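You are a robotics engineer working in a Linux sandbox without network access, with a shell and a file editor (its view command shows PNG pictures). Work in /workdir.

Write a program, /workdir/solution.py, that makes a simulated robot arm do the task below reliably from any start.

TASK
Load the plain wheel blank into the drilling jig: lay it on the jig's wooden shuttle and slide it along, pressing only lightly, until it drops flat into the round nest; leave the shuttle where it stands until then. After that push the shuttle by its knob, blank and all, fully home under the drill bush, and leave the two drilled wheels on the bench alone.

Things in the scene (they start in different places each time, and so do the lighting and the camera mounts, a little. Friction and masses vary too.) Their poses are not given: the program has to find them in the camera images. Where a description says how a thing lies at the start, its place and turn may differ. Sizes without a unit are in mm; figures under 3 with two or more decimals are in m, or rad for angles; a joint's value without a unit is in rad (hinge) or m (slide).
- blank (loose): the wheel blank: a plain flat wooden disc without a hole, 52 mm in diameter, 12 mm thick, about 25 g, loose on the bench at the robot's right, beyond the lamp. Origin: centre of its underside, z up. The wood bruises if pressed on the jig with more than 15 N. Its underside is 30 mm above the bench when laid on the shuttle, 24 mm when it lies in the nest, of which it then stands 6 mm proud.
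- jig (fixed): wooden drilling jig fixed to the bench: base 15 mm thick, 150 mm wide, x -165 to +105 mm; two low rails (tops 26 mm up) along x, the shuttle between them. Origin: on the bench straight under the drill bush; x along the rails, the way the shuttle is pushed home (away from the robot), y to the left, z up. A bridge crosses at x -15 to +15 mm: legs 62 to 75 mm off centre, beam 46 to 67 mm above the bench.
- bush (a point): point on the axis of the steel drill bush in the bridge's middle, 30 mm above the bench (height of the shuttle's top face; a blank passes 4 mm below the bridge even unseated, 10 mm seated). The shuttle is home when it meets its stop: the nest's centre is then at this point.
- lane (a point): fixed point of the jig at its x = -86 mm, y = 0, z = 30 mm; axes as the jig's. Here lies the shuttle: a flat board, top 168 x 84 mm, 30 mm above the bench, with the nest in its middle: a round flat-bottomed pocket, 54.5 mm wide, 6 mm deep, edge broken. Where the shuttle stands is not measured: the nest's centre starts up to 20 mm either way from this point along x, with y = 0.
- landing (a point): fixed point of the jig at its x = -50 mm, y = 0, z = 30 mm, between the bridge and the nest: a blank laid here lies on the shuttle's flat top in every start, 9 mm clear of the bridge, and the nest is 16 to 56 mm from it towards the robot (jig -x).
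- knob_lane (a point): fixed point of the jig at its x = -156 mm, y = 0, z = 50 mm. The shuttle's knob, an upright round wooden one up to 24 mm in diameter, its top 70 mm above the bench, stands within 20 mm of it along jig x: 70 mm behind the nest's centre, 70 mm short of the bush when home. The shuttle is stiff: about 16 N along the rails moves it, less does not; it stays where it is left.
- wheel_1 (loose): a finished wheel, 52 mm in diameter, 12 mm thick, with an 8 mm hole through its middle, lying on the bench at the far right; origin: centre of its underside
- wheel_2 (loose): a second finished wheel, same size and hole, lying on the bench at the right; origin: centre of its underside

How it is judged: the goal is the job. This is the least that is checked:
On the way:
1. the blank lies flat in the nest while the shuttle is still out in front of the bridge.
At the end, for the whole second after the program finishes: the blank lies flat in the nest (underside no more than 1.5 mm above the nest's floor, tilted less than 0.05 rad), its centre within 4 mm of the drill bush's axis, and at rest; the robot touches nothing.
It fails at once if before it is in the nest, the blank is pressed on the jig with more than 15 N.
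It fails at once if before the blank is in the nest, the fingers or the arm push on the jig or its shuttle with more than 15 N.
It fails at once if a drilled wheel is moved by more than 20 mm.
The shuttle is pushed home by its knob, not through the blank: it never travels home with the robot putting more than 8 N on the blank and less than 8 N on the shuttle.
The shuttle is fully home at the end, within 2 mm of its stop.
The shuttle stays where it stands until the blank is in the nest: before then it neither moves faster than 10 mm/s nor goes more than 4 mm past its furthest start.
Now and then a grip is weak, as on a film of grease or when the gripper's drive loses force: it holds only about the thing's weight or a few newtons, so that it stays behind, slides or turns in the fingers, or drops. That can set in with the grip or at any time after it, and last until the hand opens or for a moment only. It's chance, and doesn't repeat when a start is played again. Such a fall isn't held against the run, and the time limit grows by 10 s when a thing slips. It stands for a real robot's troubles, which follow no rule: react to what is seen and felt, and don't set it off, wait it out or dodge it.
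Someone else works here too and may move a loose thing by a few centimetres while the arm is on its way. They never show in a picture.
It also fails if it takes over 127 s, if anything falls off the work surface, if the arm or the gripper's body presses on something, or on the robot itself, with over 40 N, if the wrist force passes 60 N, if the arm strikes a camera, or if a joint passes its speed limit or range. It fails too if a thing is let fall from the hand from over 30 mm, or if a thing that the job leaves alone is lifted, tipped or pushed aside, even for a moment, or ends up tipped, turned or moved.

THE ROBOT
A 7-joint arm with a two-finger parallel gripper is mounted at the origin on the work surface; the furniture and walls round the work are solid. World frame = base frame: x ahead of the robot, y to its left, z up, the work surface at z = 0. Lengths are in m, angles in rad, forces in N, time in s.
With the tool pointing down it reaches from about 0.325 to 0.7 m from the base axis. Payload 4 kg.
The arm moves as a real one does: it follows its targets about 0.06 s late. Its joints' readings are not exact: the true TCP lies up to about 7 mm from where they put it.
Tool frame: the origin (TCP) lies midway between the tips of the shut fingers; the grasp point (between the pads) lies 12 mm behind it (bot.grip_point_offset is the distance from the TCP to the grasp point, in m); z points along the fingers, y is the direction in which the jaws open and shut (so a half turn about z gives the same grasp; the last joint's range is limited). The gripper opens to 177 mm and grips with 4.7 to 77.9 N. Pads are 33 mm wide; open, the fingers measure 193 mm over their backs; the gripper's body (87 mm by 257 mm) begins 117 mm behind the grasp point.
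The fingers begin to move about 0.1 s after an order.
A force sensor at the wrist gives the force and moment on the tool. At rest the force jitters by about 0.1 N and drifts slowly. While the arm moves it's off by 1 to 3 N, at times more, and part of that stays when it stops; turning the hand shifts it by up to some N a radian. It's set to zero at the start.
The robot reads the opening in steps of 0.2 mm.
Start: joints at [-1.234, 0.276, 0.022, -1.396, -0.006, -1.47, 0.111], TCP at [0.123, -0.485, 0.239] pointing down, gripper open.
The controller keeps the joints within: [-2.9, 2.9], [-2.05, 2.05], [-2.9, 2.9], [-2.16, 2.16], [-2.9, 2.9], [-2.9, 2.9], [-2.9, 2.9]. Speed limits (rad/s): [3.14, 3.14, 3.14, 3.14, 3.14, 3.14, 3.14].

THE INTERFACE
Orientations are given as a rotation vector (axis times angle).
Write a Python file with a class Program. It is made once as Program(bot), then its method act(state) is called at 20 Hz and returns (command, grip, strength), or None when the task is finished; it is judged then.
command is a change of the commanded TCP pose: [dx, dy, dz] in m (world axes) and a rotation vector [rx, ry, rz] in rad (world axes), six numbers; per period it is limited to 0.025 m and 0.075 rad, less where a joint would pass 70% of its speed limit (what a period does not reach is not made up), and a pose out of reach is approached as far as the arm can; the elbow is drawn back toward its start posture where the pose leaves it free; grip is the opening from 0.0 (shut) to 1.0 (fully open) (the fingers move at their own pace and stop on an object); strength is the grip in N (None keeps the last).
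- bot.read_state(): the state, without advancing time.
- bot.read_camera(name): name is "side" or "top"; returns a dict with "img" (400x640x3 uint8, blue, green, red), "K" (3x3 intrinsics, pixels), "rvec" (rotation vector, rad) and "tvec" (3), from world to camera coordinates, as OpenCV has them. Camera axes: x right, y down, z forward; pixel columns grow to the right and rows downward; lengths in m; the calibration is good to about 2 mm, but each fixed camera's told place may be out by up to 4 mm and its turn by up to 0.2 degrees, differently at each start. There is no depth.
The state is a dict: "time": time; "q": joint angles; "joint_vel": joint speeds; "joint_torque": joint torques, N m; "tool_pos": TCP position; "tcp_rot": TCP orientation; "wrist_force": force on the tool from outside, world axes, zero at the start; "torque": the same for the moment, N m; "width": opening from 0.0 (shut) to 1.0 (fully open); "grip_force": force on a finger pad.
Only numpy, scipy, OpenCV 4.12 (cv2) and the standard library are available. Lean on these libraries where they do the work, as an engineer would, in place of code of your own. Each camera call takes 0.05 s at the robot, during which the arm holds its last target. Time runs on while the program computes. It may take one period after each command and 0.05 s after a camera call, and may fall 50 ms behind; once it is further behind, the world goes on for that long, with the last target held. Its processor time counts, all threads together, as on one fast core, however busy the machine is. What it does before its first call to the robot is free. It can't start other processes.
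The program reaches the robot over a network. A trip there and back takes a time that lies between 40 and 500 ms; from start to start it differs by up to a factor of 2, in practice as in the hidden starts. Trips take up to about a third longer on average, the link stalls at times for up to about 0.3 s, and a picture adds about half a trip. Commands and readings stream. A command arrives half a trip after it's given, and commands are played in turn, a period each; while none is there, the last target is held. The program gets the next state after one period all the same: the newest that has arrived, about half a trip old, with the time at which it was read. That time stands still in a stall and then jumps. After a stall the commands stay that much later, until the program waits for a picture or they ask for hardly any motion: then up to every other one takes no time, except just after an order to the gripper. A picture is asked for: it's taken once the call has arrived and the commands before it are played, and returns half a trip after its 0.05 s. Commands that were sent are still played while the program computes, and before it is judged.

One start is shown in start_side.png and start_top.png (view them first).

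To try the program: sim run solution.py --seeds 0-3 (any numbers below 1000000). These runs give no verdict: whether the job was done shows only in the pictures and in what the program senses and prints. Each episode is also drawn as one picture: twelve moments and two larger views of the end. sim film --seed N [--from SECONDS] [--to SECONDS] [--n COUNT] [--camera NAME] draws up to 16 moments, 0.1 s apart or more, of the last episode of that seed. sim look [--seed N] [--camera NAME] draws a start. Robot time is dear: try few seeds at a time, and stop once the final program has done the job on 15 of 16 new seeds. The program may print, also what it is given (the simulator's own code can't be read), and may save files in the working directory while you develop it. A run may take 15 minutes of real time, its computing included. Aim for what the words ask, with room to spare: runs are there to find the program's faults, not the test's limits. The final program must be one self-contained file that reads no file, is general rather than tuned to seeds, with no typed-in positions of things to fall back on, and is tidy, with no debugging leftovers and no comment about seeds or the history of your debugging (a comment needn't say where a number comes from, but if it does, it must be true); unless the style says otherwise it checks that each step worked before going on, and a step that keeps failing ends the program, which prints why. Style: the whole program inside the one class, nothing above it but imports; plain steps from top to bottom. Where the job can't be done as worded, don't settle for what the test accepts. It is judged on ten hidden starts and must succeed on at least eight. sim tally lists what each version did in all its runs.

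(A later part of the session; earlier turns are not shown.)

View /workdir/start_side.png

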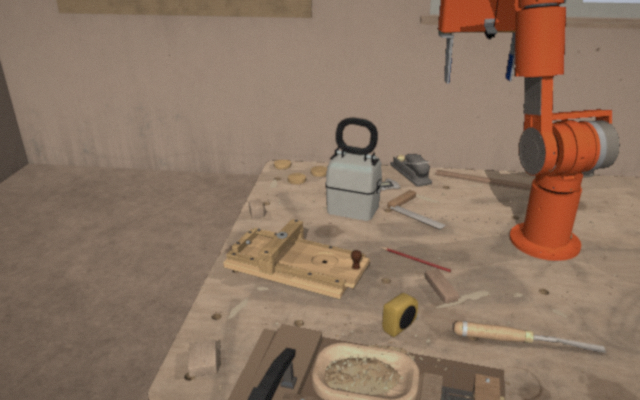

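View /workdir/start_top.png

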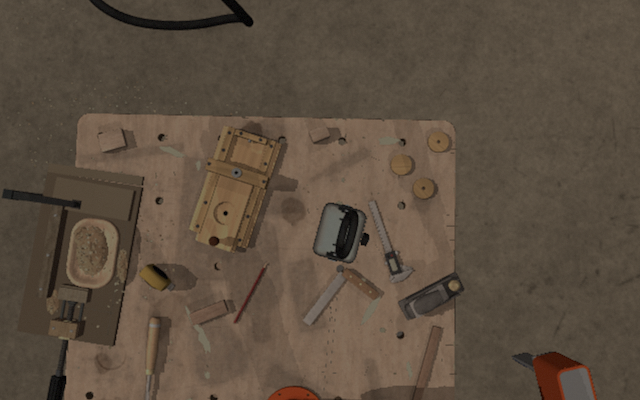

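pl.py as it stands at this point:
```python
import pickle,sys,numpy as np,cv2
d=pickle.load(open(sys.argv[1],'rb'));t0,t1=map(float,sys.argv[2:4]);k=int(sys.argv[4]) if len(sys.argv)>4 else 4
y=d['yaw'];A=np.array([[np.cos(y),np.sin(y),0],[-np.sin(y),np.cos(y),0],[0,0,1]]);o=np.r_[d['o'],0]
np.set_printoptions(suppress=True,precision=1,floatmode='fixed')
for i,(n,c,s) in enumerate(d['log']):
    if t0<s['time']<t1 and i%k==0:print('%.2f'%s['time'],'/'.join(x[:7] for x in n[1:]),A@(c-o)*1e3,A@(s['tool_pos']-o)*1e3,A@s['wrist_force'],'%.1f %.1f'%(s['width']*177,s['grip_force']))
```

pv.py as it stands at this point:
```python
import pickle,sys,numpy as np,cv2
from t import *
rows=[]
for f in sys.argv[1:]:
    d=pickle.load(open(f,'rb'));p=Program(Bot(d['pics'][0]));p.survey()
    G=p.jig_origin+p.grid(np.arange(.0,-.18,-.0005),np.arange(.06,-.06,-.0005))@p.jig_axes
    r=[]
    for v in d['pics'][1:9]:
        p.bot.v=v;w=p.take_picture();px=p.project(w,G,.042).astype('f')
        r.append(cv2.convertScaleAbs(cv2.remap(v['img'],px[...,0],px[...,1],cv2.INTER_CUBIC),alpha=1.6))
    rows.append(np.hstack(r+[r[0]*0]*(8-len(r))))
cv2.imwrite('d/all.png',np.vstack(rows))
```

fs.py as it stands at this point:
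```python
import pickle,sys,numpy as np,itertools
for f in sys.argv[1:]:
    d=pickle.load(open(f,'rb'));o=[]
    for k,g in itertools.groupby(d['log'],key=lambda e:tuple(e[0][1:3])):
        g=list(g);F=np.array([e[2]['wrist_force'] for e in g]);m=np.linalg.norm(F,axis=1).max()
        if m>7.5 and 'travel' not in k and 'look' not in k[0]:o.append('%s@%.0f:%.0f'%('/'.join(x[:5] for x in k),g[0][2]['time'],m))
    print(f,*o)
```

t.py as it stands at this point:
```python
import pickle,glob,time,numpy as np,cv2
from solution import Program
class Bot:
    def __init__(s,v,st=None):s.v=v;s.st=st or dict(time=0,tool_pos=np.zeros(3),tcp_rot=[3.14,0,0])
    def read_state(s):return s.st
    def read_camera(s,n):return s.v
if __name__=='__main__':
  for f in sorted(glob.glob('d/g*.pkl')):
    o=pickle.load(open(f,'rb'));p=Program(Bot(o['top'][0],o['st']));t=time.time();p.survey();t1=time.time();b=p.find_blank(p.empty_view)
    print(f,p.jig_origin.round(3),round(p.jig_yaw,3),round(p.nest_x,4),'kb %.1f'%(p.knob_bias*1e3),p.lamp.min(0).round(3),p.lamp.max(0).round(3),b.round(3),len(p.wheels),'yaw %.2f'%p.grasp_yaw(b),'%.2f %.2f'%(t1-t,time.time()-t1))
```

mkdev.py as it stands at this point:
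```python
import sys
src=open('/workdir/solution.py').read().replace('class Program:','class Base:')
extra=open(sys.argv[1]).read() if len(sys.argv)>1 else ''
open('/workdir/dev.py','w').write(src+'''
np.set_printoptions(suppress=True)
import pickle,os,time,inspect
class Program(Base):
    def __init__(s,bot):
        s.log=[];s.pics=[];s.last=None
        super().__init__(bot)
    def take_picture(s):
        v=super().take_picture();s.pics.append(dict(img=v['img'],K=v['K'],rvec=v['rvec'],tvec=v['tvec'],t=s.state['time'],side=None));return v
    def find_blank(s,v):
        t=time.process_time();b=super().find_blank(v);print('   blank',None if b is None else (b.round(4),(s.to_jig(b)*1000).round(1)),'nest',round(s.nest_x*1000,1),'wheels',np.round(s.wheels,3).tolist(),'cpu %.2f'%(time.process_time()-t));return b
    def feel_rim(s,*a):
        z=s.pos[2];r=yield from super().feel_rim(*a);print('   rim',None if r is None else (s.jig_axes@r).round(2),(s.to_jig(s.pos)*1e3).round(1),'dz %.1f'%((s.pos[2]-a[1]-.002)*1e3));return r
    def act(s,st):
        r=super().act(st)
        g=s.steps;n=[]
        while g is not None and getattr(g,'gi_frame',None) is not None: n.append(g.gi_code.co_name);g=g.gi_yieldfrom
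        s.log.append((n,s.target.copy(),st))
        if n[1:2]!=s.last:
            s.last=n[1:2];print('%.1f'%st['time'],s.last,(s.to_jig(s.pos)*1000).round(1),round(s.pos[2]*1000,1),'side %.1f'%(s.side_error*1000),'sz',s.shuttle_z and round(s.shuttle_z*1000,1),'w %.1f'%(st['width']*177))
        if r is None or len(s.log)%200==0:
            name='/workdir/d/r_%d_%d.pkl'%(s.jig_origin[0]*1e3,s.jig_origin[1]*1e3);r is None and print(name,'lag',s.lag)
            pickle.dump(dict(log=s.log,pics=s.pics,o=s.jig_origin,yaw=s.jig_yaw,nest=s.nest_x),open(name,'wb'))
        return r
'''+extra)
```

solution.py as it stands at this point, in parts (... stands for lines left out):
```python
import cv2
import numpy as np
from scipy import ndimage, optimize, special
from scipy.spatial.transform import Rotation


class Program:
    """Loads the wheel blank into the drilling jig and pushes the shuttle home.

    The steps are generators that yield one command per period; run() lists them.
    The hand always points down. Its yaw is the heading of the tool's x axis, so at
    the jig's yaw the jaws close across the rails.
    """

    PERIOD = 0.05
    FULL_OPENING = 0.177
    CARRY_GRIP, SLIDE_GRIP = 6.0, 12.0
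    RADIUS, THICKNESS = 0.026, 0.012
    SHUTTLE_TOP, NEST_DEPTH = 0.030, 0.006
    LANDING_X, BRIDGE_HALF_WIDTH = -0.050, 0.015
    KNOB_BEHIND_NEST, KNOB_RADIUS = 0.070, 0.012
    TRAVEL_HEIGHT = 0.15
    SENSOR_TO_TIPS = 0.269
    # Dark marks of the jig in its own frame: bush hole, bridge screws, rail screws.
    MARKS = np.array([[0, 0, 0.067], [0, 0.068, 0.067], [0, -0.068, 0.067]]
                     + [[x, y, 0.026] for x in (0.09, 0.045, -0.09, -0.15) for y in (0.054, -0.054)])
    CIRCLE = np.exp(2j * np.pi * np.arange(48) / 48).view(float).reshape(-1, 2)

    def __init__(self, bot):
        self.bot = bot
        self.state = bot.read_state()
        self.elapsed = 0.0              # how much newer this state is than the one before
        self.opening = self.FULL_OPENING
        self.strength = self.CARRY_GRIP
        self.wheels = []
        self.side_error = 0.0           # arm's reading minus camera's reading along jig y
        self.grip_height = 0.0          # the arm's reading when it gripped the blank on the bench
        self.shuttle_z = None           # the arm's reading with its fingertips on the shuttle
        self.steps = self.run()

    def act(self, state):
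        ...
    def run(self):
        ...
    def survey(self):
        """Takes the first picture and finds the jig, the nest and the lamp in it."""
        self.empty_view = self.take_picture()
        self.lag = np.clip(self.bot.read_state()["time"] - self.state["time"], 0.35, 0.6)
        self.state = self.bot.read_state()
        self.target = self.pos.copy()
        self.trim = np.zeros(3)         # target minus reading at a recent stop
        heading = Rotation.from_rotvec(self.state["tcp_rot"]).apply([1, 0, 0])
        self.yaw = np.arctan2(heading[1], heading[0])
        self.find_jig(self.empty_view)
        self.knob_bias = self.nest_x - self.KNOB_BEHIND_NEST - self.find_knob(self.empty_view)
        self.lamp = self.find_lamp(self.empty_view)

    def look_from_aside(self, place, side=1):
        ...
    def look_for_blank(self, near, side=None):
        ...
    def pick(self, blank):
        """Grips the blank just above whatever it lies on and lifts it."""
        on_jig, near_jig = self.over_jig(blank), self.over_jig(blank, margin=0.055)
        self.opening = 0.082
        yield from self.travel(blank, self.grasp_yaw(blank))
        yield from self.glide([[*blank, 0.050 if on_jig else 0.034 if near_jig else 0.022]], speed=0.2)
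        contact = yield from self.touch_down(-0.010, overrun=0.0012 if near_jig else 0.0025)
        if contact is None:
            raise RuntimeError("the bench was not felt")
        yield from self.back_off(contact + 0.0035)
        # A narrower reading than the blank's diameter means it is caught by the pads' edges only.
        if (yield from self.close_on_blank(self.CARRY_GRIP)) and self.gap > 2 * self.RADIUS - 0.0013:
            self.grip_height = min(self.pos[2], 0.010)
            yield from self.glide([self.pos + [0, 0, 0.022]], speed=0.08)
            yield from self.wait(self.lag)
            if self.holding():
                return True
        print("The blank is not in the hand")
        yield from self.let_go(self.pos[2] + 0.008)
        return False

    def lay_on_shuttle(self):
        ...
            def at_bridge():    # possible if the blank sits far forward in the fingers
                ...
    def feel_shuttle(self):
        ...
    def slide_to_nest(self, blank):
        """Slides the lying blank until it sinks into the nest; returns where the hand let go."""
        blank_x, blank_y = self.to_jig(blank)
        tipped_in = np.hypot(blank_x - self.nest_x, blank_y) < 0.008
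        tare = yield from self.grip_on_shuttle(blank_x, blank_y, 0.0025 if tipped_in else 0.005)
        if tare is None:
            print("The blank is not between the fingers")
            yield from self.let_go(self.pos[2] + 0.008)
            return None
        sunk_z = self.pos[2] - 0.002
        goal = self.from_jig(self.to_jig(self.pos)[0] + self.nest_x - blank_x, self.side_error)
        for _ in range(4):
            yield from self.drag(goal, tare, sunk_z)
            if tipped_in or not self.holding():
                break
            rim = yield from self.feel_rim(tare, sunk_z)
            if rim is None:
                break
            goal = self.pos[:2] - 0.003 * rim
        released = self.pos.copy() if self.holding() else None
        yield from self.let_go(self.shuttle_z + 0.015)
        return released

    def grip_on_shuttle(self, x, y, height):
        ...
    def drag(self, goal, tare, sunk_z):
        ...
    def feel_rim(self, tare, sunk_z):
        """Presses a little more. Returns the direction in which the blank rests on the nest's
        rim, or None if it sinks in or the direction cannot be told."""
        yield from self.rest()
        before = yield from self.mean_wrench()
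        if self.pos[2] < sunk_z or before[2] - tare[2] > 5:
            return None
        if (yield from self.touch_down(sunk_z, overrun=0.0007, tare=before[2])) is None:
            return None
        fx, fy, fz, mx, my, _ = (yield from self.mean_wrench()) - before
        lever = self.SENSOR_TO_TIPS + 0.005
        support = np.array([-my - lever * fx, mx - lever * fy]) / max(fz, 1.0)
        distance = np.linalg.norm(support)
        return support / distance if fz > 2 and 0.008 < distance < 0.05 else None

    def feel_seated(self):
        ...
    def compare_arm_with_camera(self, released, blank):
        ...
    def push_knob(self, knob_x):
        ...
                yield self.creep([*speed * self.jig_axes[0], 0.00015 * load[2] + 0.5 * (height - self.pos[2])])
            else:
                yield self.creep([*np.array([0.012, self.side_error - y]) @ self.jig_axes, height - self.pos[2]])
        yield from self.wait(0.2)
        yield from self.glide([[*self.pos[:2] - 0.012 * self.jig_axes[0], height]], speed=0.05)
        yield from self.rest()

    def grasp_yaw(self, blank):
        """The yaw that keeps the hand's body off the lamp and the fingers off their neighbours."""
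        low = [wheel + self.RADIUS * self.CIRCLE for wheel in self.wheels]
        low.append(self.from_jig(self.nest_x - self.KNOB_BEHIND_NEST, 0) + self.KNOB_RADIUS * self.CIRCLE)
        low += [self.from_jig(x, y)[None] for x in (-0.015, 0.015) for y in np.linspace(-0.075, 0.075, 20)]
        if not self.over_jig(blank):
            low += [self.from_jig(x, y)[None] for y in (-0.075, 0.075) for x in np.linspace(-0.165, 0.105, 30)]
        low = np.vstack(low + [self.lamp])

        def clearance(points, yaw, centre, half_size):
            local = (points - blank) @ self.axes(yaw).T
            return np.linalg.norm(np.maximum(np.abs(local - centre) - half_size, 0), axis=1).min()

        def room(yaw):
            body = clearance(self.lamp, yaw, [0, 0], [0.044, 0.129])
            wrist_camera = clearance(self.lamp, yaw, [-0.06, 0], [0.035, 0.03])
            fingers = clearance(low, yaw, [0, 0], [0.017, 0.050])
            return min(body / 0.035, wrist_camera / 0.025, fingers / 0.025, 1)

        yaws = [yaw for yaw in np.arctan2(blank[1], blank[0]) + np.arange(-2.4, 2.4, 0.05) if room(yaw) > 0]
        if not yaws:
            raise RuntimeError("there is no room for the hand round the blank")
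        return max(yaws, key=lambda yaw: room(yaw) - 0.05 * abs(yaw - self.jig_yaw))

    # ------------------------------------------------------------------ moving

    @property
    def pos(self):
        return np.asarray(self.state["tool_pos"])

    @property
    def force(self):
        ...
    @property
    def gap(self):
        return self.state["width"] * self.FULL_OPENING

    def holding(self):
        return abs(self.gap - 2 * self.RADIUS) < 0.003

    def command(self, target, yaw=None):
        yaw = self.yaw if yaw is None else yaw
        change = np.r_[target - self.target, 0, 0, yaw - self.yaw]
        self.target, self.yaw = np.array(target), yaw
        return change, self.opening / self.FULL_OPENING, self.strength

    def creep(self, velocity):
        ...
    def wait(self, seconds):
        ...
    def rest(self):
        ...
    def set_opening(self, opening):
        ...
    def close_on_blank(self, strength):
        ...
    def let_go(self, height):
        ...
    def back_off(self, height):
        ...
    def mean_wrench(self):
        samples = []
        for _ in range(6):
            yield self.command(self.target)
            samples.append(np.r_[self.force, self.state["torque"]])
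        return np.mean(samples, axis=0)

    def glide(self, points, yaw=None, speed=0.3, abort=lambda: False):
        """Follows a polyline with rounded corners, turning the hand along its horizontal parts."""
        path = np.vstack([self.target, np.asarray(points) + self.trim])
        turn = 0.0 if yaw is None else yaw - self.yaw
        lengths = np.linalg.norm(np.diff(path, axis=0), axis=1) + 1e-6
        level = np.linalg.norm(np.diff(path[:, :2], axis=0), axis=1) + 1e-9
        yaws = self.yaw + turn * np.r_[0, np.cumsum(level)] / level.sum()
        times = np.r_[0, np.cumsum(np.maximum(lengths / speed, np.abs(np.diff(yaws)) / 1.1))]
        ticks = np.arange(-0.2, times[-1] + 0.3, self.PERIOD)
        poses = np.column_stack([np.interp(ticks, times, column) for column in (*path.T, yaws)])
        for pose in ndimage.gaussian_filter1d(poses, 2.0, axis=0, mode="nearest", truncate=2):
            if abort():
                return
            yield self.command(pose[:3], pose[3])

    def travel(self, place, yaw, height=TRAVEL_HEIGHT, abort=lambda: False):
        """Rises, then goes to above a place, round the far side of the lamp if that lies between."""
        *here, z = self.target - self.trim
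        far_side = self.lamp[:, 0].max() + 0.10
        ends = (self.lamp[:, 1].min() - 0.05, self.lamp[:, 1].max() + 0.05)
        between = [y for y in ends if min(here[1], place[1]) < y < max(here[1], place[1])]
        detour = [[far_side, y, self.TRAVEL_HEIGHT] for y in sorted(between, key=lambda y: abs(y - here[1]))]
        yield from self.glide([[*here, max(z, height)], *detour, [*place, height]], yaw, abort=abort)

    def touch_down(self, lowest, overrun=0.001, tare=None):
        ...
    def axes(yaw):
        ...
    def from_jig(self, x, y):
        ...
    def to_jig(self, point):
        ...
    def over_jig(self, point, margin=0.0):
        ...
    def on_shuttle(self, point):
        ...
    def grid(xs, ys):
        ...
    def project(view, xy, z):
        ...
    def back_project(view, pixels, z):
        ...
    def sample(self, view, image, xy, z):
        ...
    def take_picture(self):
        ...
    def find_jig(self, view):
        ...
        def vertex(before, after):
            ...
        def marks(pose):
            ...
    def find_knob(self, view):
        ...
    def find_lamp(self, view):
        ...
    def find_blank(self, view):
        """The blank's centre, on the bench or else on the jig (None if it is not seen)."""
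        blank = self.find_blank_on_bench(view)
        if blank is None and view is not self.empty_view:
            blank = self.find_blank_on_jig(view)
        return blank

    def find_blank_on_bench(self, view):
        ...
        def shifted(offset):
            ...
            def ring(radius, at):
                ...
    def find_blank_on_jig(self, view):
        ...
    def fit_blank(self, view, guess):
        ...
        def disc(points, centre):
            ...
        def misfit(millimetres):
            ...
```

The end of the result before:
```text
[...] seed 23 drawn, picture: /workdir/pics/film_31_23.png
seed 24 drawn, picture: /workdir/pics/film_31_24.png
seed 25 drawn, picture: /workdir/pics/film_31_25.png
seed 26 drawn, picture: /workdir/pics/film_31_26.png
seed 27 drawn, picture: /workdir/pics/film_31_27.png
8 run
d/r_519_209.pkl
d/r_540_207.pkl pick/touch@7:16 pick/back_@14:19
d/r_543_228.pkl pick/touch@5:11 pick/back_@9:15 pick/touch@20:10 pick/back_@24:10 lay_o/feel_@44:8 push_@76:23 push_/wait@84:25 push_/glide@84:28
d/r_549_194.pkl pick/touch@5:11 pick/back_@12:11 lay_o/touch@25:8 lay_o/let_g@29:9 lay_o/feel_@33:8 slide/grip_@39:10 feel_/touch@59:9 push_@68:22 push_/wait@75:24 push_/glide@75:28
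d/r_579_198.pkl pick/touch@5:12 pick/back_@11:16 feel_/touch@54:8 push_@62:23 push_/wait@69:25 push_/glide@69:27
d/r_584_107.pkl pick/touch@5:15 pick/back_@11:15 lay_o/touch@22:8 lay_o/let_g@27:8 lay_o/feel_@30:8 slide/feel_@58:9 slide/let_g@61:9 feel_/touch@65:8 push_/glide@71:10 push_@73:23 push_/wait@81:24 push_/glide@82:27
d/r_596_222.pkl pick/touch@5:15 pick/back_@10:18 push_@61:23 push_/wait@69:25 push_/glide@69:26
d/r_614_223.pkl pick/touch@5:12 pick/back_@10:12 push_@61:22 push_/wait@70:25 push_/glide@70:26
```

```bash
cd /workdir; cp d/r_519_209.pkl d/k_25.pkl; cp d/r_540_207.pkl d/k_24.pkl; cp d/r_584_107.pkl d/k_26.pkl; cat > t5.py <<'E'
from t import *
ims=[]
for f in ('24','25'):
    d=pickle.load(open('d/k_%s.pkl'%f,'rb'));p=Program(Bot(d['pics'][0]));p.survey()
    for v in d['pics']:
        p.bot.v=v;w=p.take_picture();b=p.find_blank(w);print(f,b,p.wheels,np.linalg.norm(p.lamp-b,axis=1).min())
    im=cv2.resize(v['img'][100:280,280:480],None,fx=4,fy=4,interpolation=cv2.INTER_CUBIC)
    for u in p.project(w,p.lamp,.1):cv2.circle(im,tuple(((u-[280,100]+.5)*4).astype(int)),1,(0,0,255))
    ims.append(cv2.convertScaleAbs(im,alpha=1.4))
log,pics=pickle.load(open('d/ex.pkl','rb'))
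cv2.imwrite('d/all.png',np.vstack([np.hstack(ims),np.hstack([cv2.resize(pics[3][2]['img'][100:300,190:390],(800,800),interpolation=2),cv2.resize(pics[1][2]['img'][100:260,240:400],(800,800),interpolation=2)])]))
E
python3 t5.py; python3 pl.py d/k_24.pkl 12 19.5 6; python3 pl.py d/k_26.pkl 47 62 6;  python3 pv.py d/k_26.pkl 2>/dev/null; cp d/all.png d/b.png; python3 t5.py >/dev/null
```

View /workdir/d/all.png

View /workdir/d/b.png

```text
24 [ 0.591  -0.0975] [array([ 0.5665, -0.331 ]), array([ 0.6655, -0.3295])] 0.08401339178964286
24 [ 0.591  -0.0975] [array([ 0.5665, -0.3315]), array([ 0.6655, -0.3295])] 0.08401339178964286
24 [ 0.549  -0.1165] [array([ 0.5665, -0.331 ]), array([ 0.6655, -0.3295])] 0.042002976085034886
25 [ 0.5815 -0.1115] [array([ 0.616 , -0.3455]), array([ 0.688, -0.215])] 0.07316078184382677
25 [ 0.5815 -0.1115] [array([ 0.616 , -0.3455]), array([ 0.6885, -0.215 ])] 0.07316078184382677
12.28 pick/touch_d [  48.5 -305.2   -0.2] [  45.4 -306.7    4.7] [-0.1  0.4  0.1] 82.1 0.0
12.58 pick/touch_d [  48.5 -305.2   -2.0] [  45.5 -306.7    2.8] [0.2 0.1 0.2] 82.1 0.0
12.88 pick/touch_d [  48.5 -305.2   -3.8] [  45.5 -306.7    0.7] [-0.5  0.3  0.1] 82.1 0.0
13.19 pick/touch_d/rest/wait [  48.5 -305.2   -5.4] [  45.4 -306.7   -0.8] [-0.7  0.3  2.5] 82.1 1.1
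13.49 pick/touch_d/rest/wait [  48.5 -305.2   -5.4] [  45.4 -306.8   -0.9] [-2.0  1.1 10.3] 82.1 5.1
13.78 pick/back_of/glide [  48.5 -305.2   -5.2] [  45.4 -306.7   -1.0] [-3.7  2.0 15.7] 82.1 7.8
14.06 pick/back_of/glide [  48.5 -305.2   -0.4] [  45.4 -306.7   -1.0] [-4.5  2.0 16.8] 82.1 8.3
14.37 pick/back_of/glide [  48.5 -305.2    3.9] [  45.4 -306.7   -1.0] [-4.8  2.3 18.0] 82.1 8.9
14.68 pick/back_of/glide [  48.5 -305.2    1.0] [  44.2 -307.0   -0.6] [0.6 0.6 0.6] 82.1 0.6
14.99 pick/back_of/rest/wait [  48.5 -305.2    0.9] [  44.4 -306.8    3.3] [ 0.2  0.3 -0.5] 82.1 0.0
15.28 pick/back_of/rest/wait [  48.5 -305.2    0.9] [  46.0 -306.7    3.3] [0.4 0.7 0.0] 82.1 0.0
15.58 pick/close_o/set_ope/wait [  48.5 -305.2    0.9] [  46.1 -306.8    3.3] [ 0.1  0.6 -0.1] 82.1 0.0
15.87 pick/close_o/set_ope/wait [  48.5 -305.2    0.9] [  46.2 -306.7    3.3] [ 0.0  0.2 -0.1] 82.1 0.0
16.19 pick/close_o/set_ope/wait [  48.5 -305.2    0.9] [  45.9 -306.7    3.1] [ 0.3 -0.1  0.9] 46.4 5.5
16.48 pick/close_o/set_ope/wait [  48.5 -305.2    0.9] [  45.6 -306.6    2.9] [ 0.2  0.0 -0.2] 40.0 0.0
16.74 pick/let_go/back_of/glide [  48.5 -305.2    1.8] [  45.6 -306.8    2.9] [-0.2  0.1 -0.2] 40.0 0.0
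17.06 pick/let_go/back_of/glide [  48.6 -305.2    8.4] [  45.6 -306.8    2.9] [-0.1  0.1 -0.3] 40.0 0.0
17.38 pick/let_go/back_of/glide [  48.6 -305.2   12.0] [  44.3 -306.6    2.8] [-0.5  0.1 -1.2] 40.0 0.0
17.68 pick/let_go/back_of/glide [  48.7 -305.2    9.3] [  44.5 -306.6   10.7] [-0.1  0.2 -0.2] 40.0 0.0
17.93 pick/let_go/back_of/rest/wait [  48.7 -305.2    9.3] [  45.3 -306.7   13.5] [0.2 0.3 0.1] 40.0 0.0
18.24 pick/let_go/back_of/rest/wait [  48.7 -305.2    9.3] [  47.3 -306.9   13.5] [ 0.0  0.6 -0.4] 40.0 0.0
18.58 pick/let_go/back_of/rest/wait [  48.7 -305.2    9.3] [  46.1 -306.8   11.6] [0.1 0.7 0.0] 40.0 0.0
18.85 pick/let_go/back_of/rest/wait [  48.7 -305.2    9.3] [  45.7 -306.8   11.0] [ 0.6  0.3 -0.1] 40.0 0.0
19.18 look_fo/look_fr/travel/glide [  48.7 -305.2   11.1] [  45.6 -306.7   10.9] [0.6 0.4 0.2] 40.0 0.0
19.48 look_fo/look_fr/travel/glide [  48.7 -305.2   69.3] [  45.6 -306.7   10.9] [0.4 0.2 0.1] 40.0 0.0
47.20 slide_t/drag [-62.3  -0.1  33.3] [-60.6  -1.3  34.7] [1.5 0.3 4.5] 51.2 12.0
47.55 slide_t/drag [-65.1  -0.1  33.5] [-63.8  -1.3  34.7] [0.7 0.5 4.2] 51.2 12.0
47.84 slide_t/drag [-68.1  -0.1  33.7] [-66.0  -1.3  34.7] [ 1.3 -0.1  2.8] 51.2 12.0
48.10 slide_t/drag [-70.5  -0.1  33.7] [-69.2  -1.3  34.8] [0.7 0.1 1.1] 51.2 12.0
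48.43 slide_t/drag [-72.4  -0.1  33.6] [-72.8  -1.2  34.9] [-0.3  0.1 -0.8] 51.2 12.0
48.75 slide_t/drag [-73.3  -0.1  33.4] [-74.5  -1.2  35.3] [ 0.3  0.3 -0.7] 51.2 12.0
49.01 slide_t/drag [-73.7  -0.1  33.2] [-75.9  -1.2  35.2] [-0.0  0.5 -0.4] 51.2 12.0
49.36 slide_t/feel_ri/feel_ri/rest/wait [-73.7  -0.1  33.2] [-76.8  -1.3  34.9] [-0.0 -0.0 -0.4] 51.2 12.0
49.62 slide_t/feel_ri/feel_ri/mean_wr [-73.7  -0.1  33.2] [-76.8  -1.3  34.9] [ 0.0 -0.0 -0.5] 51.2 12.0
49.95 slide_t/feel_ri/feel_ri/touch_d [-73.7  -0.1  33.1] [-76.9  -1.3  34.9] [ 0.0 -0.0 -0.5] 51.2 12.0
50.26 slide_t/feel_ri/feel_ri/touch_d [-73.7  -0.1  32.5] [-76.9  -1.3  34.9] [ 0.0 -0.0 -0.6] 51.2 12.0
50.55 slide_t/feel_ri/feel_ri/touch_d [-73.7  -0.1  32.0] [-76.6  -1.3  34.9] [-0.2  0.0 -0.8] 51.2 12.0
50.84 slide_t/feel_ri/feel_ri/touch_d/rest/wait [-73.7  -0.1  31.5] [-76.5  -1.3  34.8] [-0.4  0.5  1.3] 51.2 12.0
51.01 slide_t/feel_ri/feel_ri/touch_d/rest/wait [-73.7  -0.1  31.5] [-76.5  -1.3  34.8] [-0.3  0.5  2.2] 51.2 12.0
51.46 slide_t/feel_ri/feel_ri/mean_wr [-73.7  -0.1  31.5] [-76.4  -1.2  34.6] [-0.4  0.6  6.3] 51.2 12.0
51.75 slide_t/drag [-73.8   0.2  31.7] [-76.4  -1.2  34.6] [-0.3  0.4  6.5] 51.2 12.0
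52.06 slide_t/drag [-74.0   1.3  32.2] [-76.4  -1.2  34.6] [-0.3  0.4  6.4] 51.2 12.0
52.33 slide_t/drag [-74.3   2.2  32.6] [-76.4  -1.2  34.6] [-0.1  0.1  6.5] 51.2 12.0
52.62 slide_t/drag [-74.5   3.1  32.9] [-76.4  -1.2  34.6] [-0.2 -1.0  5.0] 51.2 12.0
52.94 slide_t/drag [-74.8   4.0  33.2] [-76.7  -0.2  34.4] [ 0.1 -1.5  4.2] 51.2 12.0
53.20 slide_t/feel_ri/feel_ri/rest/wait [-74.8   4.0  33.2] [-77.2   2.2  34.0] [ 0.9 -1.0  3.2] 51.2 12.0
53.50 slide_t/feel_ri/feel_ri/mean_wr [-74.8   4.0  33.2] [-77.9   2.8  34.1] [ 1.1 -0.9  4.5] 51.2 12.0
53.84 slide_t/feel_ri/feel_ri/touch_d [-74.8   4.0  33.2] [-78.4   2.9  34.5] [ 0.3 -1.0  2.5] 51.2 12.0
54.14 slide_t/feel_ri/feel_ri/touch_d [-74.8   4.0  32.6] [-78.5   2.9  34.6] [-0.2 -0.8  1.2] 51.2 12.0
54.41 slide_t/feel_ri/feel_ri/touch_d [-74.8   4.0  32.2] [-78.5   2.9  34.6] [ 0.1 -1.0  1.6] 51.2 12.0
54.76 slide_t/feel_ri/feel_ri/touch_d [-74.8   4.0  31.5] [-78.3   2.9  34.5] [-0.3 -0.7  2.1] 51.2 12.0
55.06 slide_t/feel_ri/feel_ri/touch_d [-74.8   4.0  31.0] [-78.3   3.0  34.4] [-0.4 -1.1  2.8] 51.2 12.0
55.33 slide_t/feel_ri/feel_ri/touch_d [-74.8   4.0  30.5] [-78.1   3.0  34.2] [-0.2 -1.3  4.2] 51.2 12.0
55.51 slide_t/feel_ri/feel_ri/touch_d/rest/wait [-74.8   4.0  30.5] [-77.8   2.9  33.6] [-0.3 -1.9  5.1] 51.2 12.0
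55.94 slide_t/feel_ri/feel_ri/mean_wr [-74.8   4.0  30.5] [-77.7   2.9  33.2] [-0.7 -2.0  5.4] 51.2 12.0
56.26 slide_t/drag [-74.8   3.9  30.6] [-77.7   2.9  33.2] [-0.7 -1.9  5.5] 51.2 12.0
56.54 slide_t/drag [-75.1   2.9  30.9] [-77.7   2.9  33.2] [-0.6 -2.0  5.5] 51.2 12.0
56.86 slide_t/drag [-75.3   1.8  31.3] [-77.7   2.9  33.2] [-0.3 -1.8  5.5] 51.2 12.0
57.14 slide_t/drag [-75.6   0.9  31.7] [-77.7   2.9  33.1] [ 0.2 -2.0  6.0] 51.2 12.0
57.46 slide_t/drag [-75.9  -0.2  32.1] [-77.5   2.8  32.9] [ 0.2 -0.6  5.5] 51.2 12.1
57.74 slide_t/feel_ri/feel_ri/rest/wait [-75.9  -0.3  32.1] [-77.0   2.2  32.7] [-0.3 -0.5  5.0] 51.2 12.0
58.05 slide_t/feel_ri/feel_ri/rest/wait [-75.9  -0.3  32.1] [-77.2   1.9  32.9] [2.1 2.4 3.7] 51.2 12.0
58.36 slide_t/feel_ri/feel_ri/mean_wr [-75.9  -0.3  32.1] [-77.7   1.7  33.3] [3.1 5.6 2.5] 51.2 12.0
58.66 slide_t/feel_ri/feel_ri/touch_d [-75.9  -0.3  32.0] [-77.7   1.6  33.3] [3.0 5.7 2.1] 51.2 12.0
58.95 slide_t/feel_ri/feel_ri/touch_d [-75.9  -0.3  31.5] [-77.7   1.6  33.4] [3.1 5.8 2.1] 51.2 12.0
59.26 slide_t/feel_ri/feel_ri/touch_d [-75.9  -0.3  31.0] [-77.7   1.6  33.3] [3.5 5.7 2.4] 51.2 12.0
59.53 slide_t/feel_ri/feel_ri/touch_d [-75.9  -0.3  30.5] [-77.7   1.6  33.3] [3.9 5.9 2.8] 51.2 12.0
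59.83 slide_t/feel_ri/feel_ri/touch_d [-75.9  -0.3  30.0] [-77.8   1.6  33.3] [4.7 6.0 3.2] 51.2 12.0
60.13 slide_t/feel_ri/feel_ri/touch_d/rest/wait [-75.9  -0.3  29.6] [-77.7   1.6  33.2] [4.6 5.7 4.0] 51.2 12.0
60.42 slide_t/feel_ri/feel_ri/touch_d/rest/wait [-75.9  -0.3  29.6] [-77.6   1.6  33.0] [4.5 5.6 4.7] 51.2 12.0
60.73 slide_t/feel_ri/feel_ri/mean_wr [-75.9  -0.3  29.6] [-77.6   1.6  33.0] [4.5 5.5 4.8] 51.2 12.0
61.02 slide_t/let_go/set_ope/wait [-75.9  -0.3  29.6] [-77.6   1.7  32.9] [4.5 5.7 4.8] 51.2 12.0
61.34 slide_t/let_go/set_ope/wait [-75.9  -0.3  29.6] [-78.8   1.1  32.4] [-0.6  2.1  0.1] 53.2 0.3
61.64 slide_t/let_go/set_ope/wait [-75.9  -0.3  29.6] [-80.3  -0.9  31.5] [ 0.6  2.6 -0.3] 56.0 1.0
61.92 slide_t/let_go/back_of/glide [-76.0  -0.3  31.3] [-80.4  -1.0  30.9] [0.8 4.4 1.1] 56.0 1.8
```

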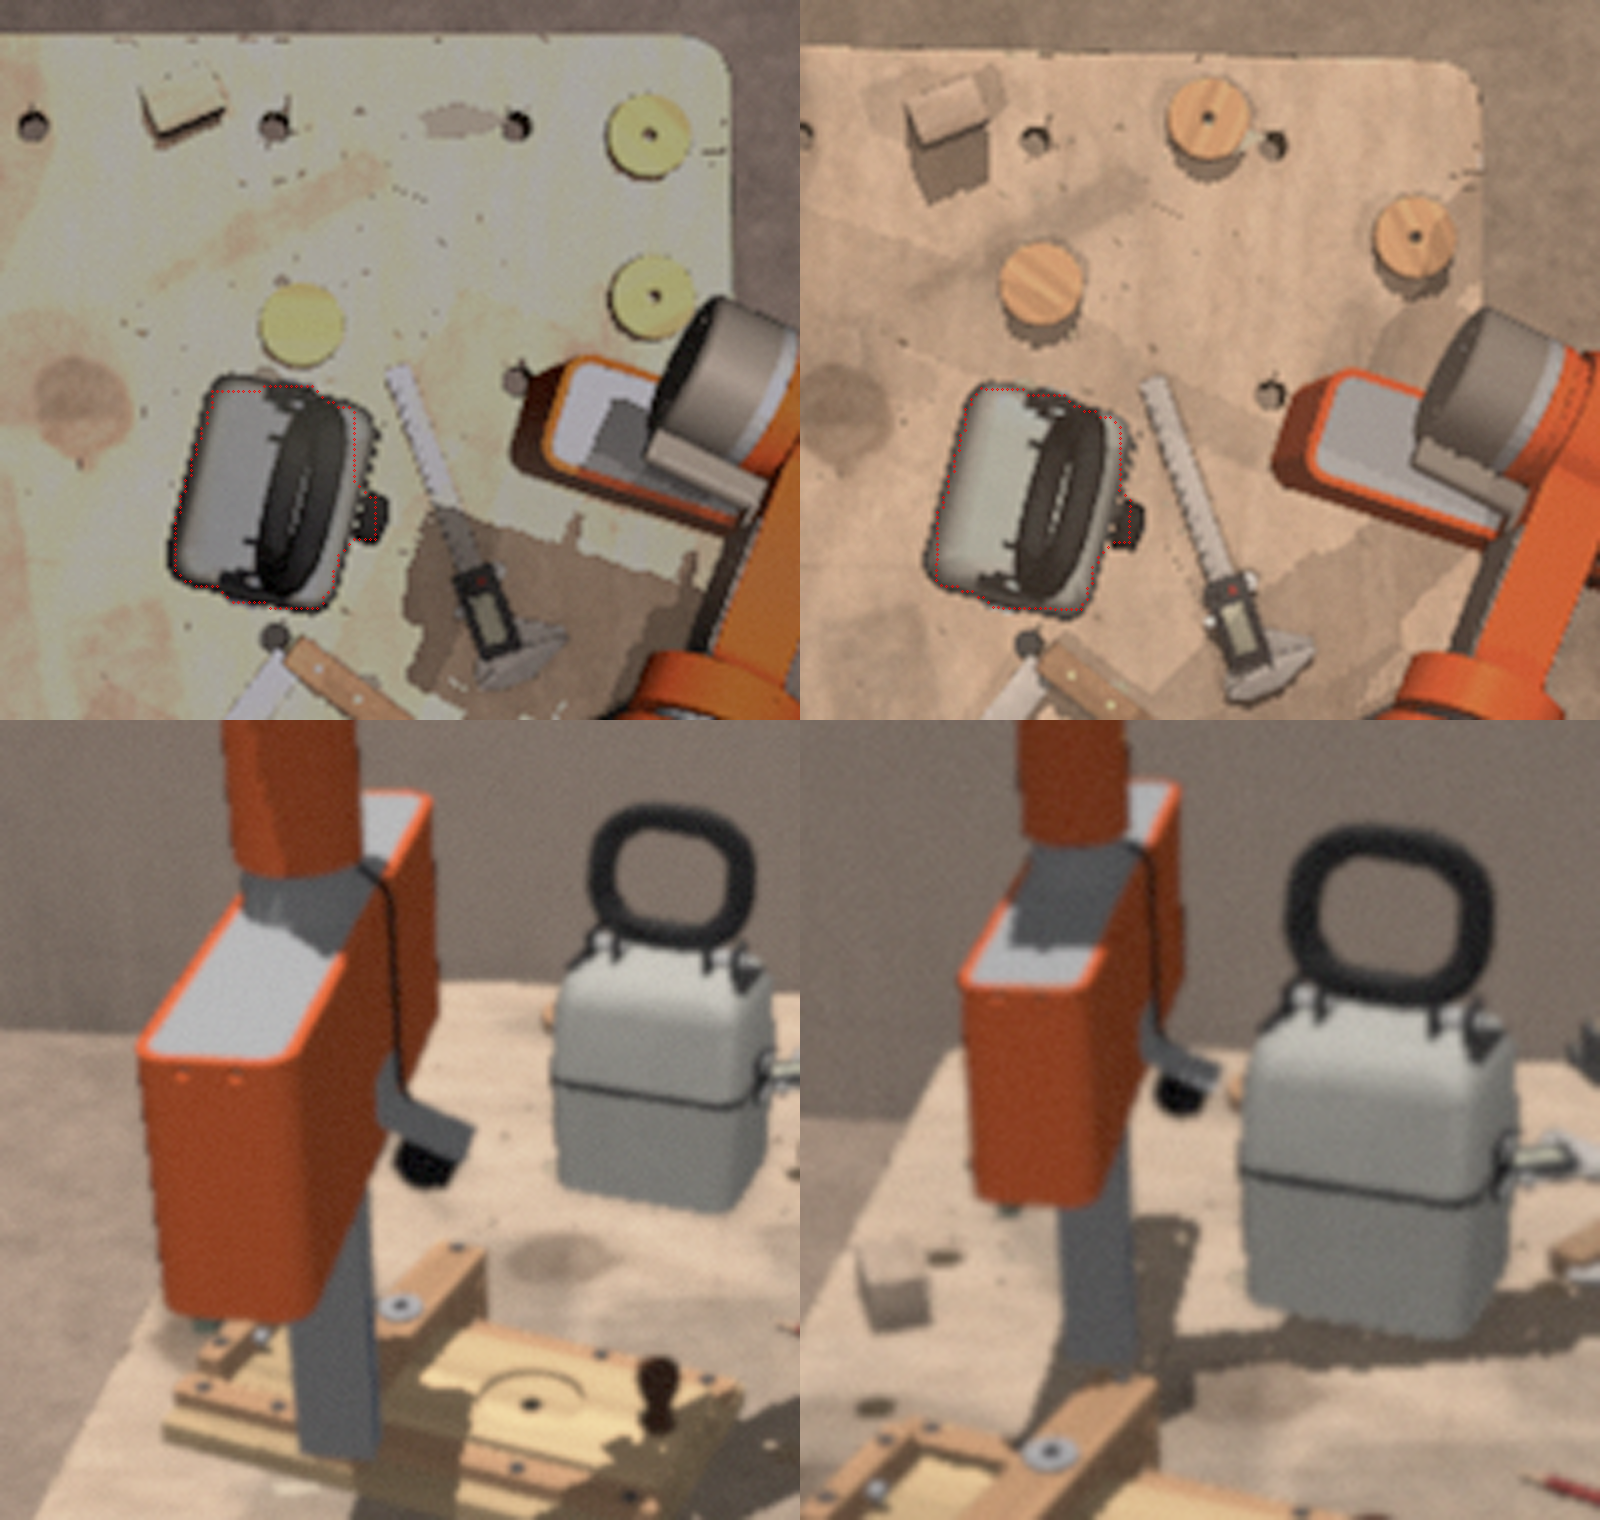

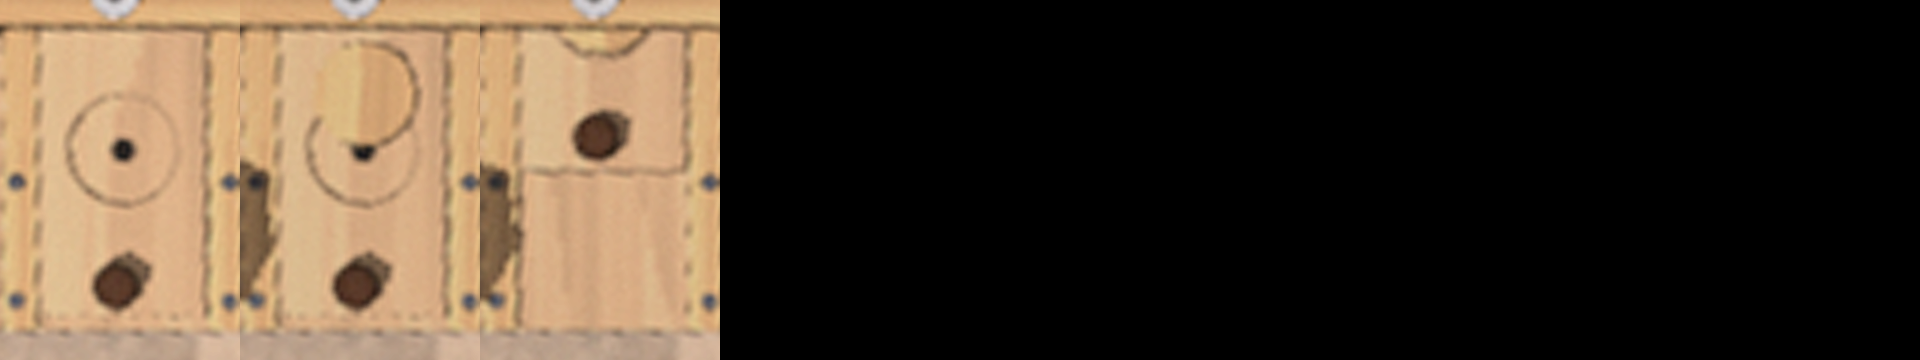

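```bash
cd /workdir; python3 pl.py d/k_26.pkl 71 74 3; python3 pl.py d/r_549_194.pkl 39 42 3 | cut -c1-110; python3 - <<'E'
s=open('solution.py').read()
def sub(a,b,new):
    global s
    i=s.index(a);j=s.index(b,i) if b else len(s);s=s[:i]+new+s[j:]
def rep(a,b):
    global s
    assert a in s,a
    s=s.replace(a,b)
rep('''    The hand always points down. Its yaw is the heading of the tool's x axis, so at
    the jig's yaw the jaws close across the rails.
''','''    The hand points down. Its yaw is the heading of the tool's x axis, so at the jig's
    yaw the jaws close across the rails. Its lean tips its body towards that heading.
''')
rep("        self.yaw = np.arctan2(heading[1], heading[0])\n","        self.angles = np.array([np.arctan2(heading[1], heading[0]), 0.0])    # yaw, lean\n")
rep('''        yield from self.travel(blank, self.grasp_yaw(blank))
        yield from self.glide([[*blank, 0.050 if on_jig else 0.034 if near_jig else 0.022]], speed=0.2)
''','''        place, yaw, lean = self.plan_grasp(blank)
        hover = (0.050 if on_jig else 0.034 if near_jig else 0.022) + self.PAD_HALF_WIDTH * np.sin(lean)
        yield from self.travel(place, yaw, lean)
        yield from self.glide([[*place, hover]], speed=0.2)
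''')
rep("self.grip_height = min(self.pos[2], 0.010)","self.grip_height = min(self.pos[2], 0.012) + 0.02 * np.sin(lean)")
rep("# the arm's reading when it gripped the blank on the bench","# the arm's reading at which the carried blank would meet the bench")
rep("    SENSOR_TO_TIPS = 0.269\n","    SENSOR_TO_TIPS, PAD_HALF_WIDTH = 0.269, 0.0165\n")
rep('''    def grasp_yaw(self, blank):
        """The yaw that keeps the hand's body off the lamp and the fingers off their neighbours."""''','''    def plan_grasp(self, blank):
        """Place, yaw and lean that keep the hand's body off the lamp and the fingers off all else."""''')
sub('        def clearance(points','    # ------------------------------------------------------------------ moving','''        def setback(lean):      # brings the pads' lower corners nearer the blank's middle
            return 0.02 * np.sin(lean)

        def clearance(points, yaw, centre_x, half_size):
            local = (points - blank) @ self.axes(yaw).T - [centre_x, 0]
            return np.linalg.norm(np.maximum(np.abs(local) - half_size, 0), axis=1).min()

        def room(yaw, lean):
            sway, back = np.sin(lean), setback(lean)
            body = clearance(self.lamp, yaw, 0.18 * sway - back, [0.030 + 0.05 * sway, 0.129])
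            wrist_camera = clearance(self.lamp, yaw, 0.135 * sway - back - 0.045, [0.022, 0.030])
            fingers = clearance(low, yaw, -back, [self.PAD_HALF_WIDTH, 0.050])
            return min(body / 0.035, wrist_camera / 0.030, fingers / 0.025, 1)

        yaws = np.arctan2(blank[1], blank[0]) + np.arange(-2.2, 2.2, 0.1)
        rooms = {(yaw, lean): room(yaw, lean) for yaw in yaws for lean in (0, 0.15, 0.3, 0.45)}
        choices = [angles for angles in rooms if rooms[angles] > 0]
        if not choices:
            raise RuntimeError("there is no room for the hand round the blank")
        yaw, lean = max(choices, key=lambda a: rooms[a] - 0.05 * abs(a[0] - self.jig_yaw) - 0.8 * a[1])
        return blank - setback(lean) * self.axes(yaw)[0], yaw, lean

''')
sub('    def command(self','    def creep','''    def command(self, target, angles=None):
        turn = np.zeros(3)
        if angles is not None:
            turn = (Rotation.from_euler("ZY", angles) * Rotation.from_euler("ZY", self.angles).inv()).as_rotvec()
            self.angles = angles
        change, self.target = target - self.target, np.array(target)
        return np.r_[change, turn], self.opening / self.FULL_OPENING, self.strength

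''')
rep("def glide(self, points, yaw=None,","def glide(self, points, angles=None,")
rep("turn = 0.0 if yaw is None else yaw - self.yaw","turn = np.zeros(2) if angles is None else angles - self.angles")
rep("yaws = self.yaw + turn * np.r_[0, np.cumsum(level)] / level.sum()","turned = self.angles + np.outer(np.r_[0, np.cumsum(level)] / level.sum(), turn)")
rep("np.abs(np.diff(yaws)) / 1.1","np.linalg.norm(np.diff(turned, axis=0), axis=1) / 1.1")
rep("(*path.T, yaws)","(*path.T, *turned.T)")
rep("pose[:3], pose[3])","pose[:3], pose[3:])")
rep("def travel(self, place, yaw, height","def travel(self, place, yaw, lean=0.0, height")
rep("[*place, height]], yaw, abort","[*place, height]], (yaw, lean), abort")
rep("sunk_z = self.pos[2] - 0.002","sunk_z = self.pos[2] - 0.0016")
rep('''        if blank is None and view is not self.empty_view:
            blank = self.find_blank_on_jig(view)
        return blank''','''        if view is self.empty_view:
            return blank
        return self.find_blank_on_jig(view) if blank is None or self.over_jig(blank) else blank''')
rep('''        if (yield from self.touch_down(sunk_z, overrun=0.0007, tare=before[2])) is None:
''','''        contact = yield from self.touch_down(sunk_z, overrun=0.0007, tare=before[2])
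        if contact is None or contact < sunk_z:
''')
open('solution.py','w').write(s)
s=open('t.py').read().replace("'yaw %.2f'%p.grasp_yaw(b)","np.round(p.plan_grasp(b)[1:],2)");open('t.py','w').write(s)
s=open('mkdev.py').read().replace("a[1]-.002","a[1]-.0016").replace("    def act(s,st):","""    def plan_grasp(s,b):
        r=super().plan_grasp(b);print('   grasp',b,np.round(r[1:],2));return r
    def act(s,st):""");open('mkdev.py','w').write(s)
E
python3 t.py | cut -c1-20,85-; rm d/r_*; python3 mkdev.py;  sim run dev.py --seeds 24-26 | grep -v "^       blank (array(\[ 0.[0-9 ]*, -"; python3 fs.py d/r_*
```

```text
71.11 push_kn/travel/glide [-157.7   -0.1   98.4] [-85.3  -2.2  55.8] [-1.1  1.5 -0.1] 0.6 0.0
71.19 push_kn/travel/glide [-180.1   -0.3   98.4] [-86.5  -2.6  70.7] [ 1.0  1.0 -0.9] 0.6 0.0
71.37 push_kn/travel/glide [-183.5   -0.3   98.4] [-110.0   -2.9   95.6] [0.8 0.2 1.8] 0.6 0.0
71.53 push_kn/glide [-183.5   -0.3   98.3] [-135.6   -1.1   98.8] [ 0.1  1.4 -0.9] 0.6 0.0
71.66 push_kn/glide [-183.5   -0.3   95.4] [-149.3   -3.0   98.2] [-0.6  0.7 -1.2] 0.6 0.0
71.85 push_kn/glide [-183.5   -0.3   86.3] [-184.3   -1.5   99.3] [-1.4  0.6 -0.1] 0.6 0.0
71.94 push_kn/glide [-183.5   -0.3   74.4] [-186.9   -1.4   99.5] [-0.2  0.3  0.1] 0.6 0.0
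72.09 push_kn/glide [-183.5   -0.3   62.4] [-186.7   -1.4   99.6] [ 0.2  0.4 -0.1] 0.6 0.0
72.31 push_kn/glide [-183.5   -0.3   50.8] [-185.6   -1.4   97.8] [ 0.5 -0.1  0.2] 0.6 0.0
72.40 push_kn/glide [-183.5   -0.3   43.3] [-185.7   -1.5   92.8] [ 0.8 -0.1 -0.1] 0.6 0.0
72.58 push_kn/glide [-183.5   -0.3   41.7] [-186.3   -1.4   78.5] [-0.0  1.2 -0.1] 0.6 0.0
72.74 push_kn/rest/wait [-183.5   -0.3   41.7] [-186.4   -1.4   64.7] [-0.1  0.5 -0.2] 0.6 0.0
72.74 push_kn/rest/wait [-183.5   -0.3   41.7] [-186.4   -1.4   64.7] [-0.1  0.5 -0.2] 0.6 0.0
73.03 push_kn/rest/wait [-183.5   -0.3   41.7] [-186.6   -1.4   45.4] [ 0.5  1.2 -0.7] 0.6 0.0
73.21 push_kn/rest/wait [-183.5   -0.3   41.7] [-186.5   -1.4   43.5] [0.3 0.4 0.2] 0.6 0.0
73.35 push_kn [-182.9   -0.3   41.7] [-186.4   -1.4   43.4] [ 0.3  0.1 -0.3] 0.6 0.0
73.47 push_kn [-181.4   -0.2   41.7] [-186.5   -1.4   43.3] [-0.0  0.2 -0.0] 0.6 0.0
73.66 push_kn [-179.2   -0.2   41.7] [-186.7   -1.4   43.2] [ 0.1  0.3 -0.1] 0.6 0.0
73.76 push_kn [-178.0   -0.2   41.7] [-186.8   -1.5   43.2] [0.3 0.1 0.0] 0.6 0.0
73.95 push_kn [-175.7   -0.2   41.7] [-186.9   -1.5   43.1] [0.1 0.3 0.2] 0.6 0.0
39.62 slide_t/grip_on/travel/glide [-319.1  119.7  196.8] [-326.0  119.2  200.3] [-0.1 -0.5 -0.2] 64.1 0.0
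39.80 slide_t/grip_on/travel/glide [-295.6  109.8  188.5] [-325.9  119.3  200.4] [-0.2 -0.1 -0.1] 64.1 0.0
39.95 slide_t/grip_on/travel/glide [-257.8   93.9  175.1] [-325.7  119.3  200.4] [-0.1 -0.2  0.1] 64.1 0.0
40.09 slide_t/grip_on/travel/glide [-218.4   77.3  161.2] [-323.2  118.7  199.6] [-1.0 -0.5  0.9] 71.0 0.0
40.24 slide_t/grip_on/travel/glide [-179.0   60.6  147.3] [-305.8  113.4  194.4] [-3.6 -0.8 -0.1] 72.0 0.0
40.38 slide_t/grip_on/travel/glide [-139.5   44.0  133.4] [-277.3   97.6  186.0] [-1.2 -8.2  5.3] 72.0 0.0
40.52 slide_t/grip_on/travel/glide [-100.1   27.4  119.4] [-248.6   88.9  172.9] [ 0.5 -0.6  0.2] 72.0 0.0
40.69 slide_t/grip_on/travel/glide [-63.6  12.0 106.5] [-201.8   66.5  155.2] [ 0.2 -0.1 -0.3] 72.0 0.0
40.82 slide_t/grip_on/travel/glide [-43.6   3.5  99.5] [-169.7   51.9  142.9] [-1.6 -1.9 -0.3] 72.0 0.0
40.98 slide_t/grip_on/travel/glide [-40.4   2.2  98.4] [-126.5   34.3  127.4] [0.9 0.4 0.5] 72.0 0.0
41.16 slide_t/grip_on/glide [-40.4   2.2  98.2] [-81.4  15.0 111.4] [ 1.2  2.7 -0.7] 72.0 0.0
41.28 slide_t/grip_on/glide [-40.4   2.2  92.8] [-59.5   5.7 104.2] [ 1.0  2.4 -0.4] 72.0 0.0
41.45 slide_t/grip_on/glide [-40.4   2.2  75.7] [-43.8  -1.3  99.5] [ 0.3  0.5 -0.2] 72.0 0.0
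41.57 slide_t/grip_on/glide [-40.4   2.2  55.2] [-42.8  -1.2  99.7] [ 0.7 -0.2 -0.0] 72.0 0.0
41.75 slide_t/grip_on/glide [-40.4   2.2  44.3] [-42.5   1.4  99.3] [-0.5  0.1  0.4] 72.0 0.0
41.88 slide_t/grip_on/glide [-40.4   2.2  42.7] [-41.7   2.3  93.4] [ 0.1 -1.2  0.3] 72.0 0.0
d/g0_866.pkl [0.569 0.664 -0.215] 2 [-0.31  0.  ] 0.17 0.08
d/g0_867.pkl [0.597 543 -0.236] 2 [-0.31  0.  ] 0.07 0.11
d/g1_1013.pkl [0.594 0.664 -0.222] 2 [0.18 0.  ] 0.08 0.10
d/g1_1016.pkl [0.545591 -0.192] 2 [-0.32  0.  ] 0.08 0.09
d/g1_947.pkl [0.596 .627 -0.143] 2 [-0.22  0.  ] 0.09 0.08
d/g1_949.pkl [0.541 .633 -0.1  ] 2 [0.04 0.  ] 0.09 0.09
d/g1_950.pkl [0.537 0.591 -0.164] 2 [-0.47  0.  ] 0.09 0.09
d/g1_952.pkl [0.588 .639 -0.121] 2 [-0.09  0.  ] 0.08 0.08
d/g1_980.pkl [0.596 .647 -0.271] 2 [1. 0.] 0.07 0.07
d/g1_983.pkl [0.599 .522 -0.255] 2 [-0.45  0.  ] 0.09 0.08
d/g1_986.pkl [0.564 8  -0.284] 2 [-0.64  0.  ] 0.09 0.10
d/g1_989.pkl [0.533 608 -0.129] 2 [0.19 0.15] 0.08 0.10
seed 24: ran (103.97 s, 0.42 s of it while the program computed)
  peaks (forces smoothed over 0.04 s; joint_speed as a share of its limit): {'wrist_N': 29.19, 'joint_speed': 0.45}; upsets: ['blank was moved 35 mm at 3.8 s']
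  printed:
    0.0 ['look_for_blank'] [-419.2 -688.2] 236.9 side 0.0 sz None w 177.0
       grasp [ 0.591  -0.0975] [0.04 0.15]
    2.2 ['pick'] [-159.5 -563.2] 170.3 side 0.0 sz None w 177.0
    The blank is not in the hand
    18.2 ['look_for_blank'] [  42.7 -307.1] 12.3 side 0.0 sz None w 56.0
       grasp [ 0.558  -0.0985] [0.03 0.45]
    20.2 ['pick'] [ -34.1 -488.7] 148.9 side 0.0 sz None w 64.1
    34.1 ['lay_on_shuttle'] [   8.  -306.2] 29.8 side 0.0 sz None w 51.4
    59.5 ['look_for_blank'] [-51.2   0.5] 29.4 side 0.0 sz 29.4 w 64.1
       blank (array([0.4984, 0.207 ]), array([-42.3,  -0.2])) nest -83.6 wheels [[0.567, -0.331], [0.666, -0.329]] cpu 0.62
    61.5 ['slide_to_nest'] [-218.9  137. ] 198.7 side 0.1 sz 29.4 w 64.1
       rim None [-87.5   0. ] dz -1.8
    79.5 ['feel_seated'] [-87.3   0.3] 45.7 side 0.1 sz 29.4 w 56.0
    86.5 ['push_knob'] [-87.4   0.3] 35.3 side 0.1 sz 29.4 w 9.9
    100.0 ['look_from_aside'] [-103.5    0.2] 43.4 side 0.1 sz 29.4 w 0.6
    Done: blank seated, shuttle home (gap seen 0.2 mm)
    101.8 [] [-236.1  142.5] 201.2 side 0.1 sz 29.4 w 0.6
    /workdir/d/r_540_207.pkl lag 0.4167
seed 25: ran (79.33 s, 0.3 s of it while the program computed)
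  peaks (forces smoothed over 0.04 s; joint_speed as a share of its limit): {'wrist_N': 28.84, 'joint_speed': 0.35}
  printed:
    0.0 ['look_for_blank'] [-339.6 -720.8] 236.9 side 0.0 sz None w 177.0
       grasp [ 0.5815 -0.1115] [-0.09  0.3 ]
    2.1 ['pick'] [ -50.3 -552.9] 158.4 side 0.0 sz None w 177.0
    14.8 ['lay_on_shuttle'] [  79.8 -317.1] 28.6 side 0.0 sz None w 51.6
    35.9 ['look_for_blank'] [-73.6   0.4] 29.5 side 0.0 sz 29.5 w 64.1
       blank (array([0.4567, 0.206 ]), array([-62.6,  -8.1])) nest -105.8 wheels [[0.616, -0.345], [0.688, -0.215]] cpu 0.60
    37.9 ['slide_to_nest'] [-252.3  139.8] 198.7 side 8.0 sz 29.5 w 64.1
       rim None [-107.    8.] dz -1.7
    55.5 ['feel_seated'] [-107.    8.] 44.6 side 8.0 sz 29.5 w 56.0
    61.5 ['push_knob'] [-107.1    7.9] 35.4 side 8.0 sz 29.5 w 9.9
    75.5 ['look_from_aside'] [-104.4    8.1] 43.5 side 8.0 sz 29.5 w 0.6
    Done: blank seated, shuttle home (gap seen 0.2 mm)
    77.4 [] [-271.2  152.2] 201.2 side 8.0 sz 29.5 w 0.6
    /workdir/d/r_519_209.pkl lag 0.35
seed 26: ran (77.28 s, 0.32 s of it while the program computed)
  peaks (forces smoothed over 0.04 s; joint_speed as a share of its limit): {'wrist_N': 25.9, 'joint_speed': 0.24}
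  printed:
    0.0 ['look_for_blank'] [-530.2 -526.9] 236.9 side 0.0 sz None w 177.0
       grasp [ 0.595  -0.2065] [0.07 0.  ]
    2.2 ['pick'] [-251.1 -442.3] 165.3 side 0.0 sz None w 177.0
    14.8 ['lay_on_shuttle'] [ -32.  -313.6] 25.2 side 0.0 sz None w 51.6
    34.1 ['look_for_blank'] [-51.7   0.5] 29.3 side 0.0 sz 29.3 w 64.1
       blank (array([0.5385, 0.0997]), array([-46.4,  -1.4])) nest -73.7 wheels [[0.51, -0.251], [0.616, -0.308]] cpu 0.59
    36.0 ['slide_to_nest'] [-150.3  149.3] 198.5 side 1.3 sz 29.3 w 64.1
       rim None [-76.6   1.2] dz -1.8
    54.2 ['feel_seated'] [-76.6   1.2] 45.0 side 1.3 sz 29.3 w 56.0
    60.6 ['push_knob'] [-76.6   1.3] 35.3 side 1.3 sz 29.3 w 9.9
    73.3 ['look_from_aside'] [-102.9    1.3] 43.3 side 1.3 sz 29.3 w 0.6
    Done: blank seated, shuttle home (gap seen 0.3 mm)
    75.2 [] [-180.1  182.6] 201.3 side 1.3 sz 29.3 w 0.6
    /workdir/d/r_584_107.pkl lag 0.3917
seed 24 drawn, picture: /workdir/pics/film_34_24.png
seed 25 drawn, picture: /workdir/pics/film_34_25.png
seed 26 drawn, picture: /workdir/pics/film_34_26.png
3 run
d/r_519_209.pkl pick/touch@5:12 pick/back_@11:14 lay_o/feel_@32:9 feel_/touch@56:8 push_@64:23 push_/wait@74:26 push_/glide@74:29
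d/r_540_207.pkl pick/touch@6:10 pick/back_@12:12 pick/touch@24:11 pick/back_@30:12 lay_o/feel_@53:9 feel_/touch@81:9 push_@89:23 push_/wait@98:26 push_/glide@98:30
d/r_584_107.pkl pick/touch@5:15 pick/back_@11:15 lay_o/touch@22:8 lay_o/let_g@27:8 feel_/touch@55:8 push_@63:23 push_/wait@71:24 push_/glide@72:26
```

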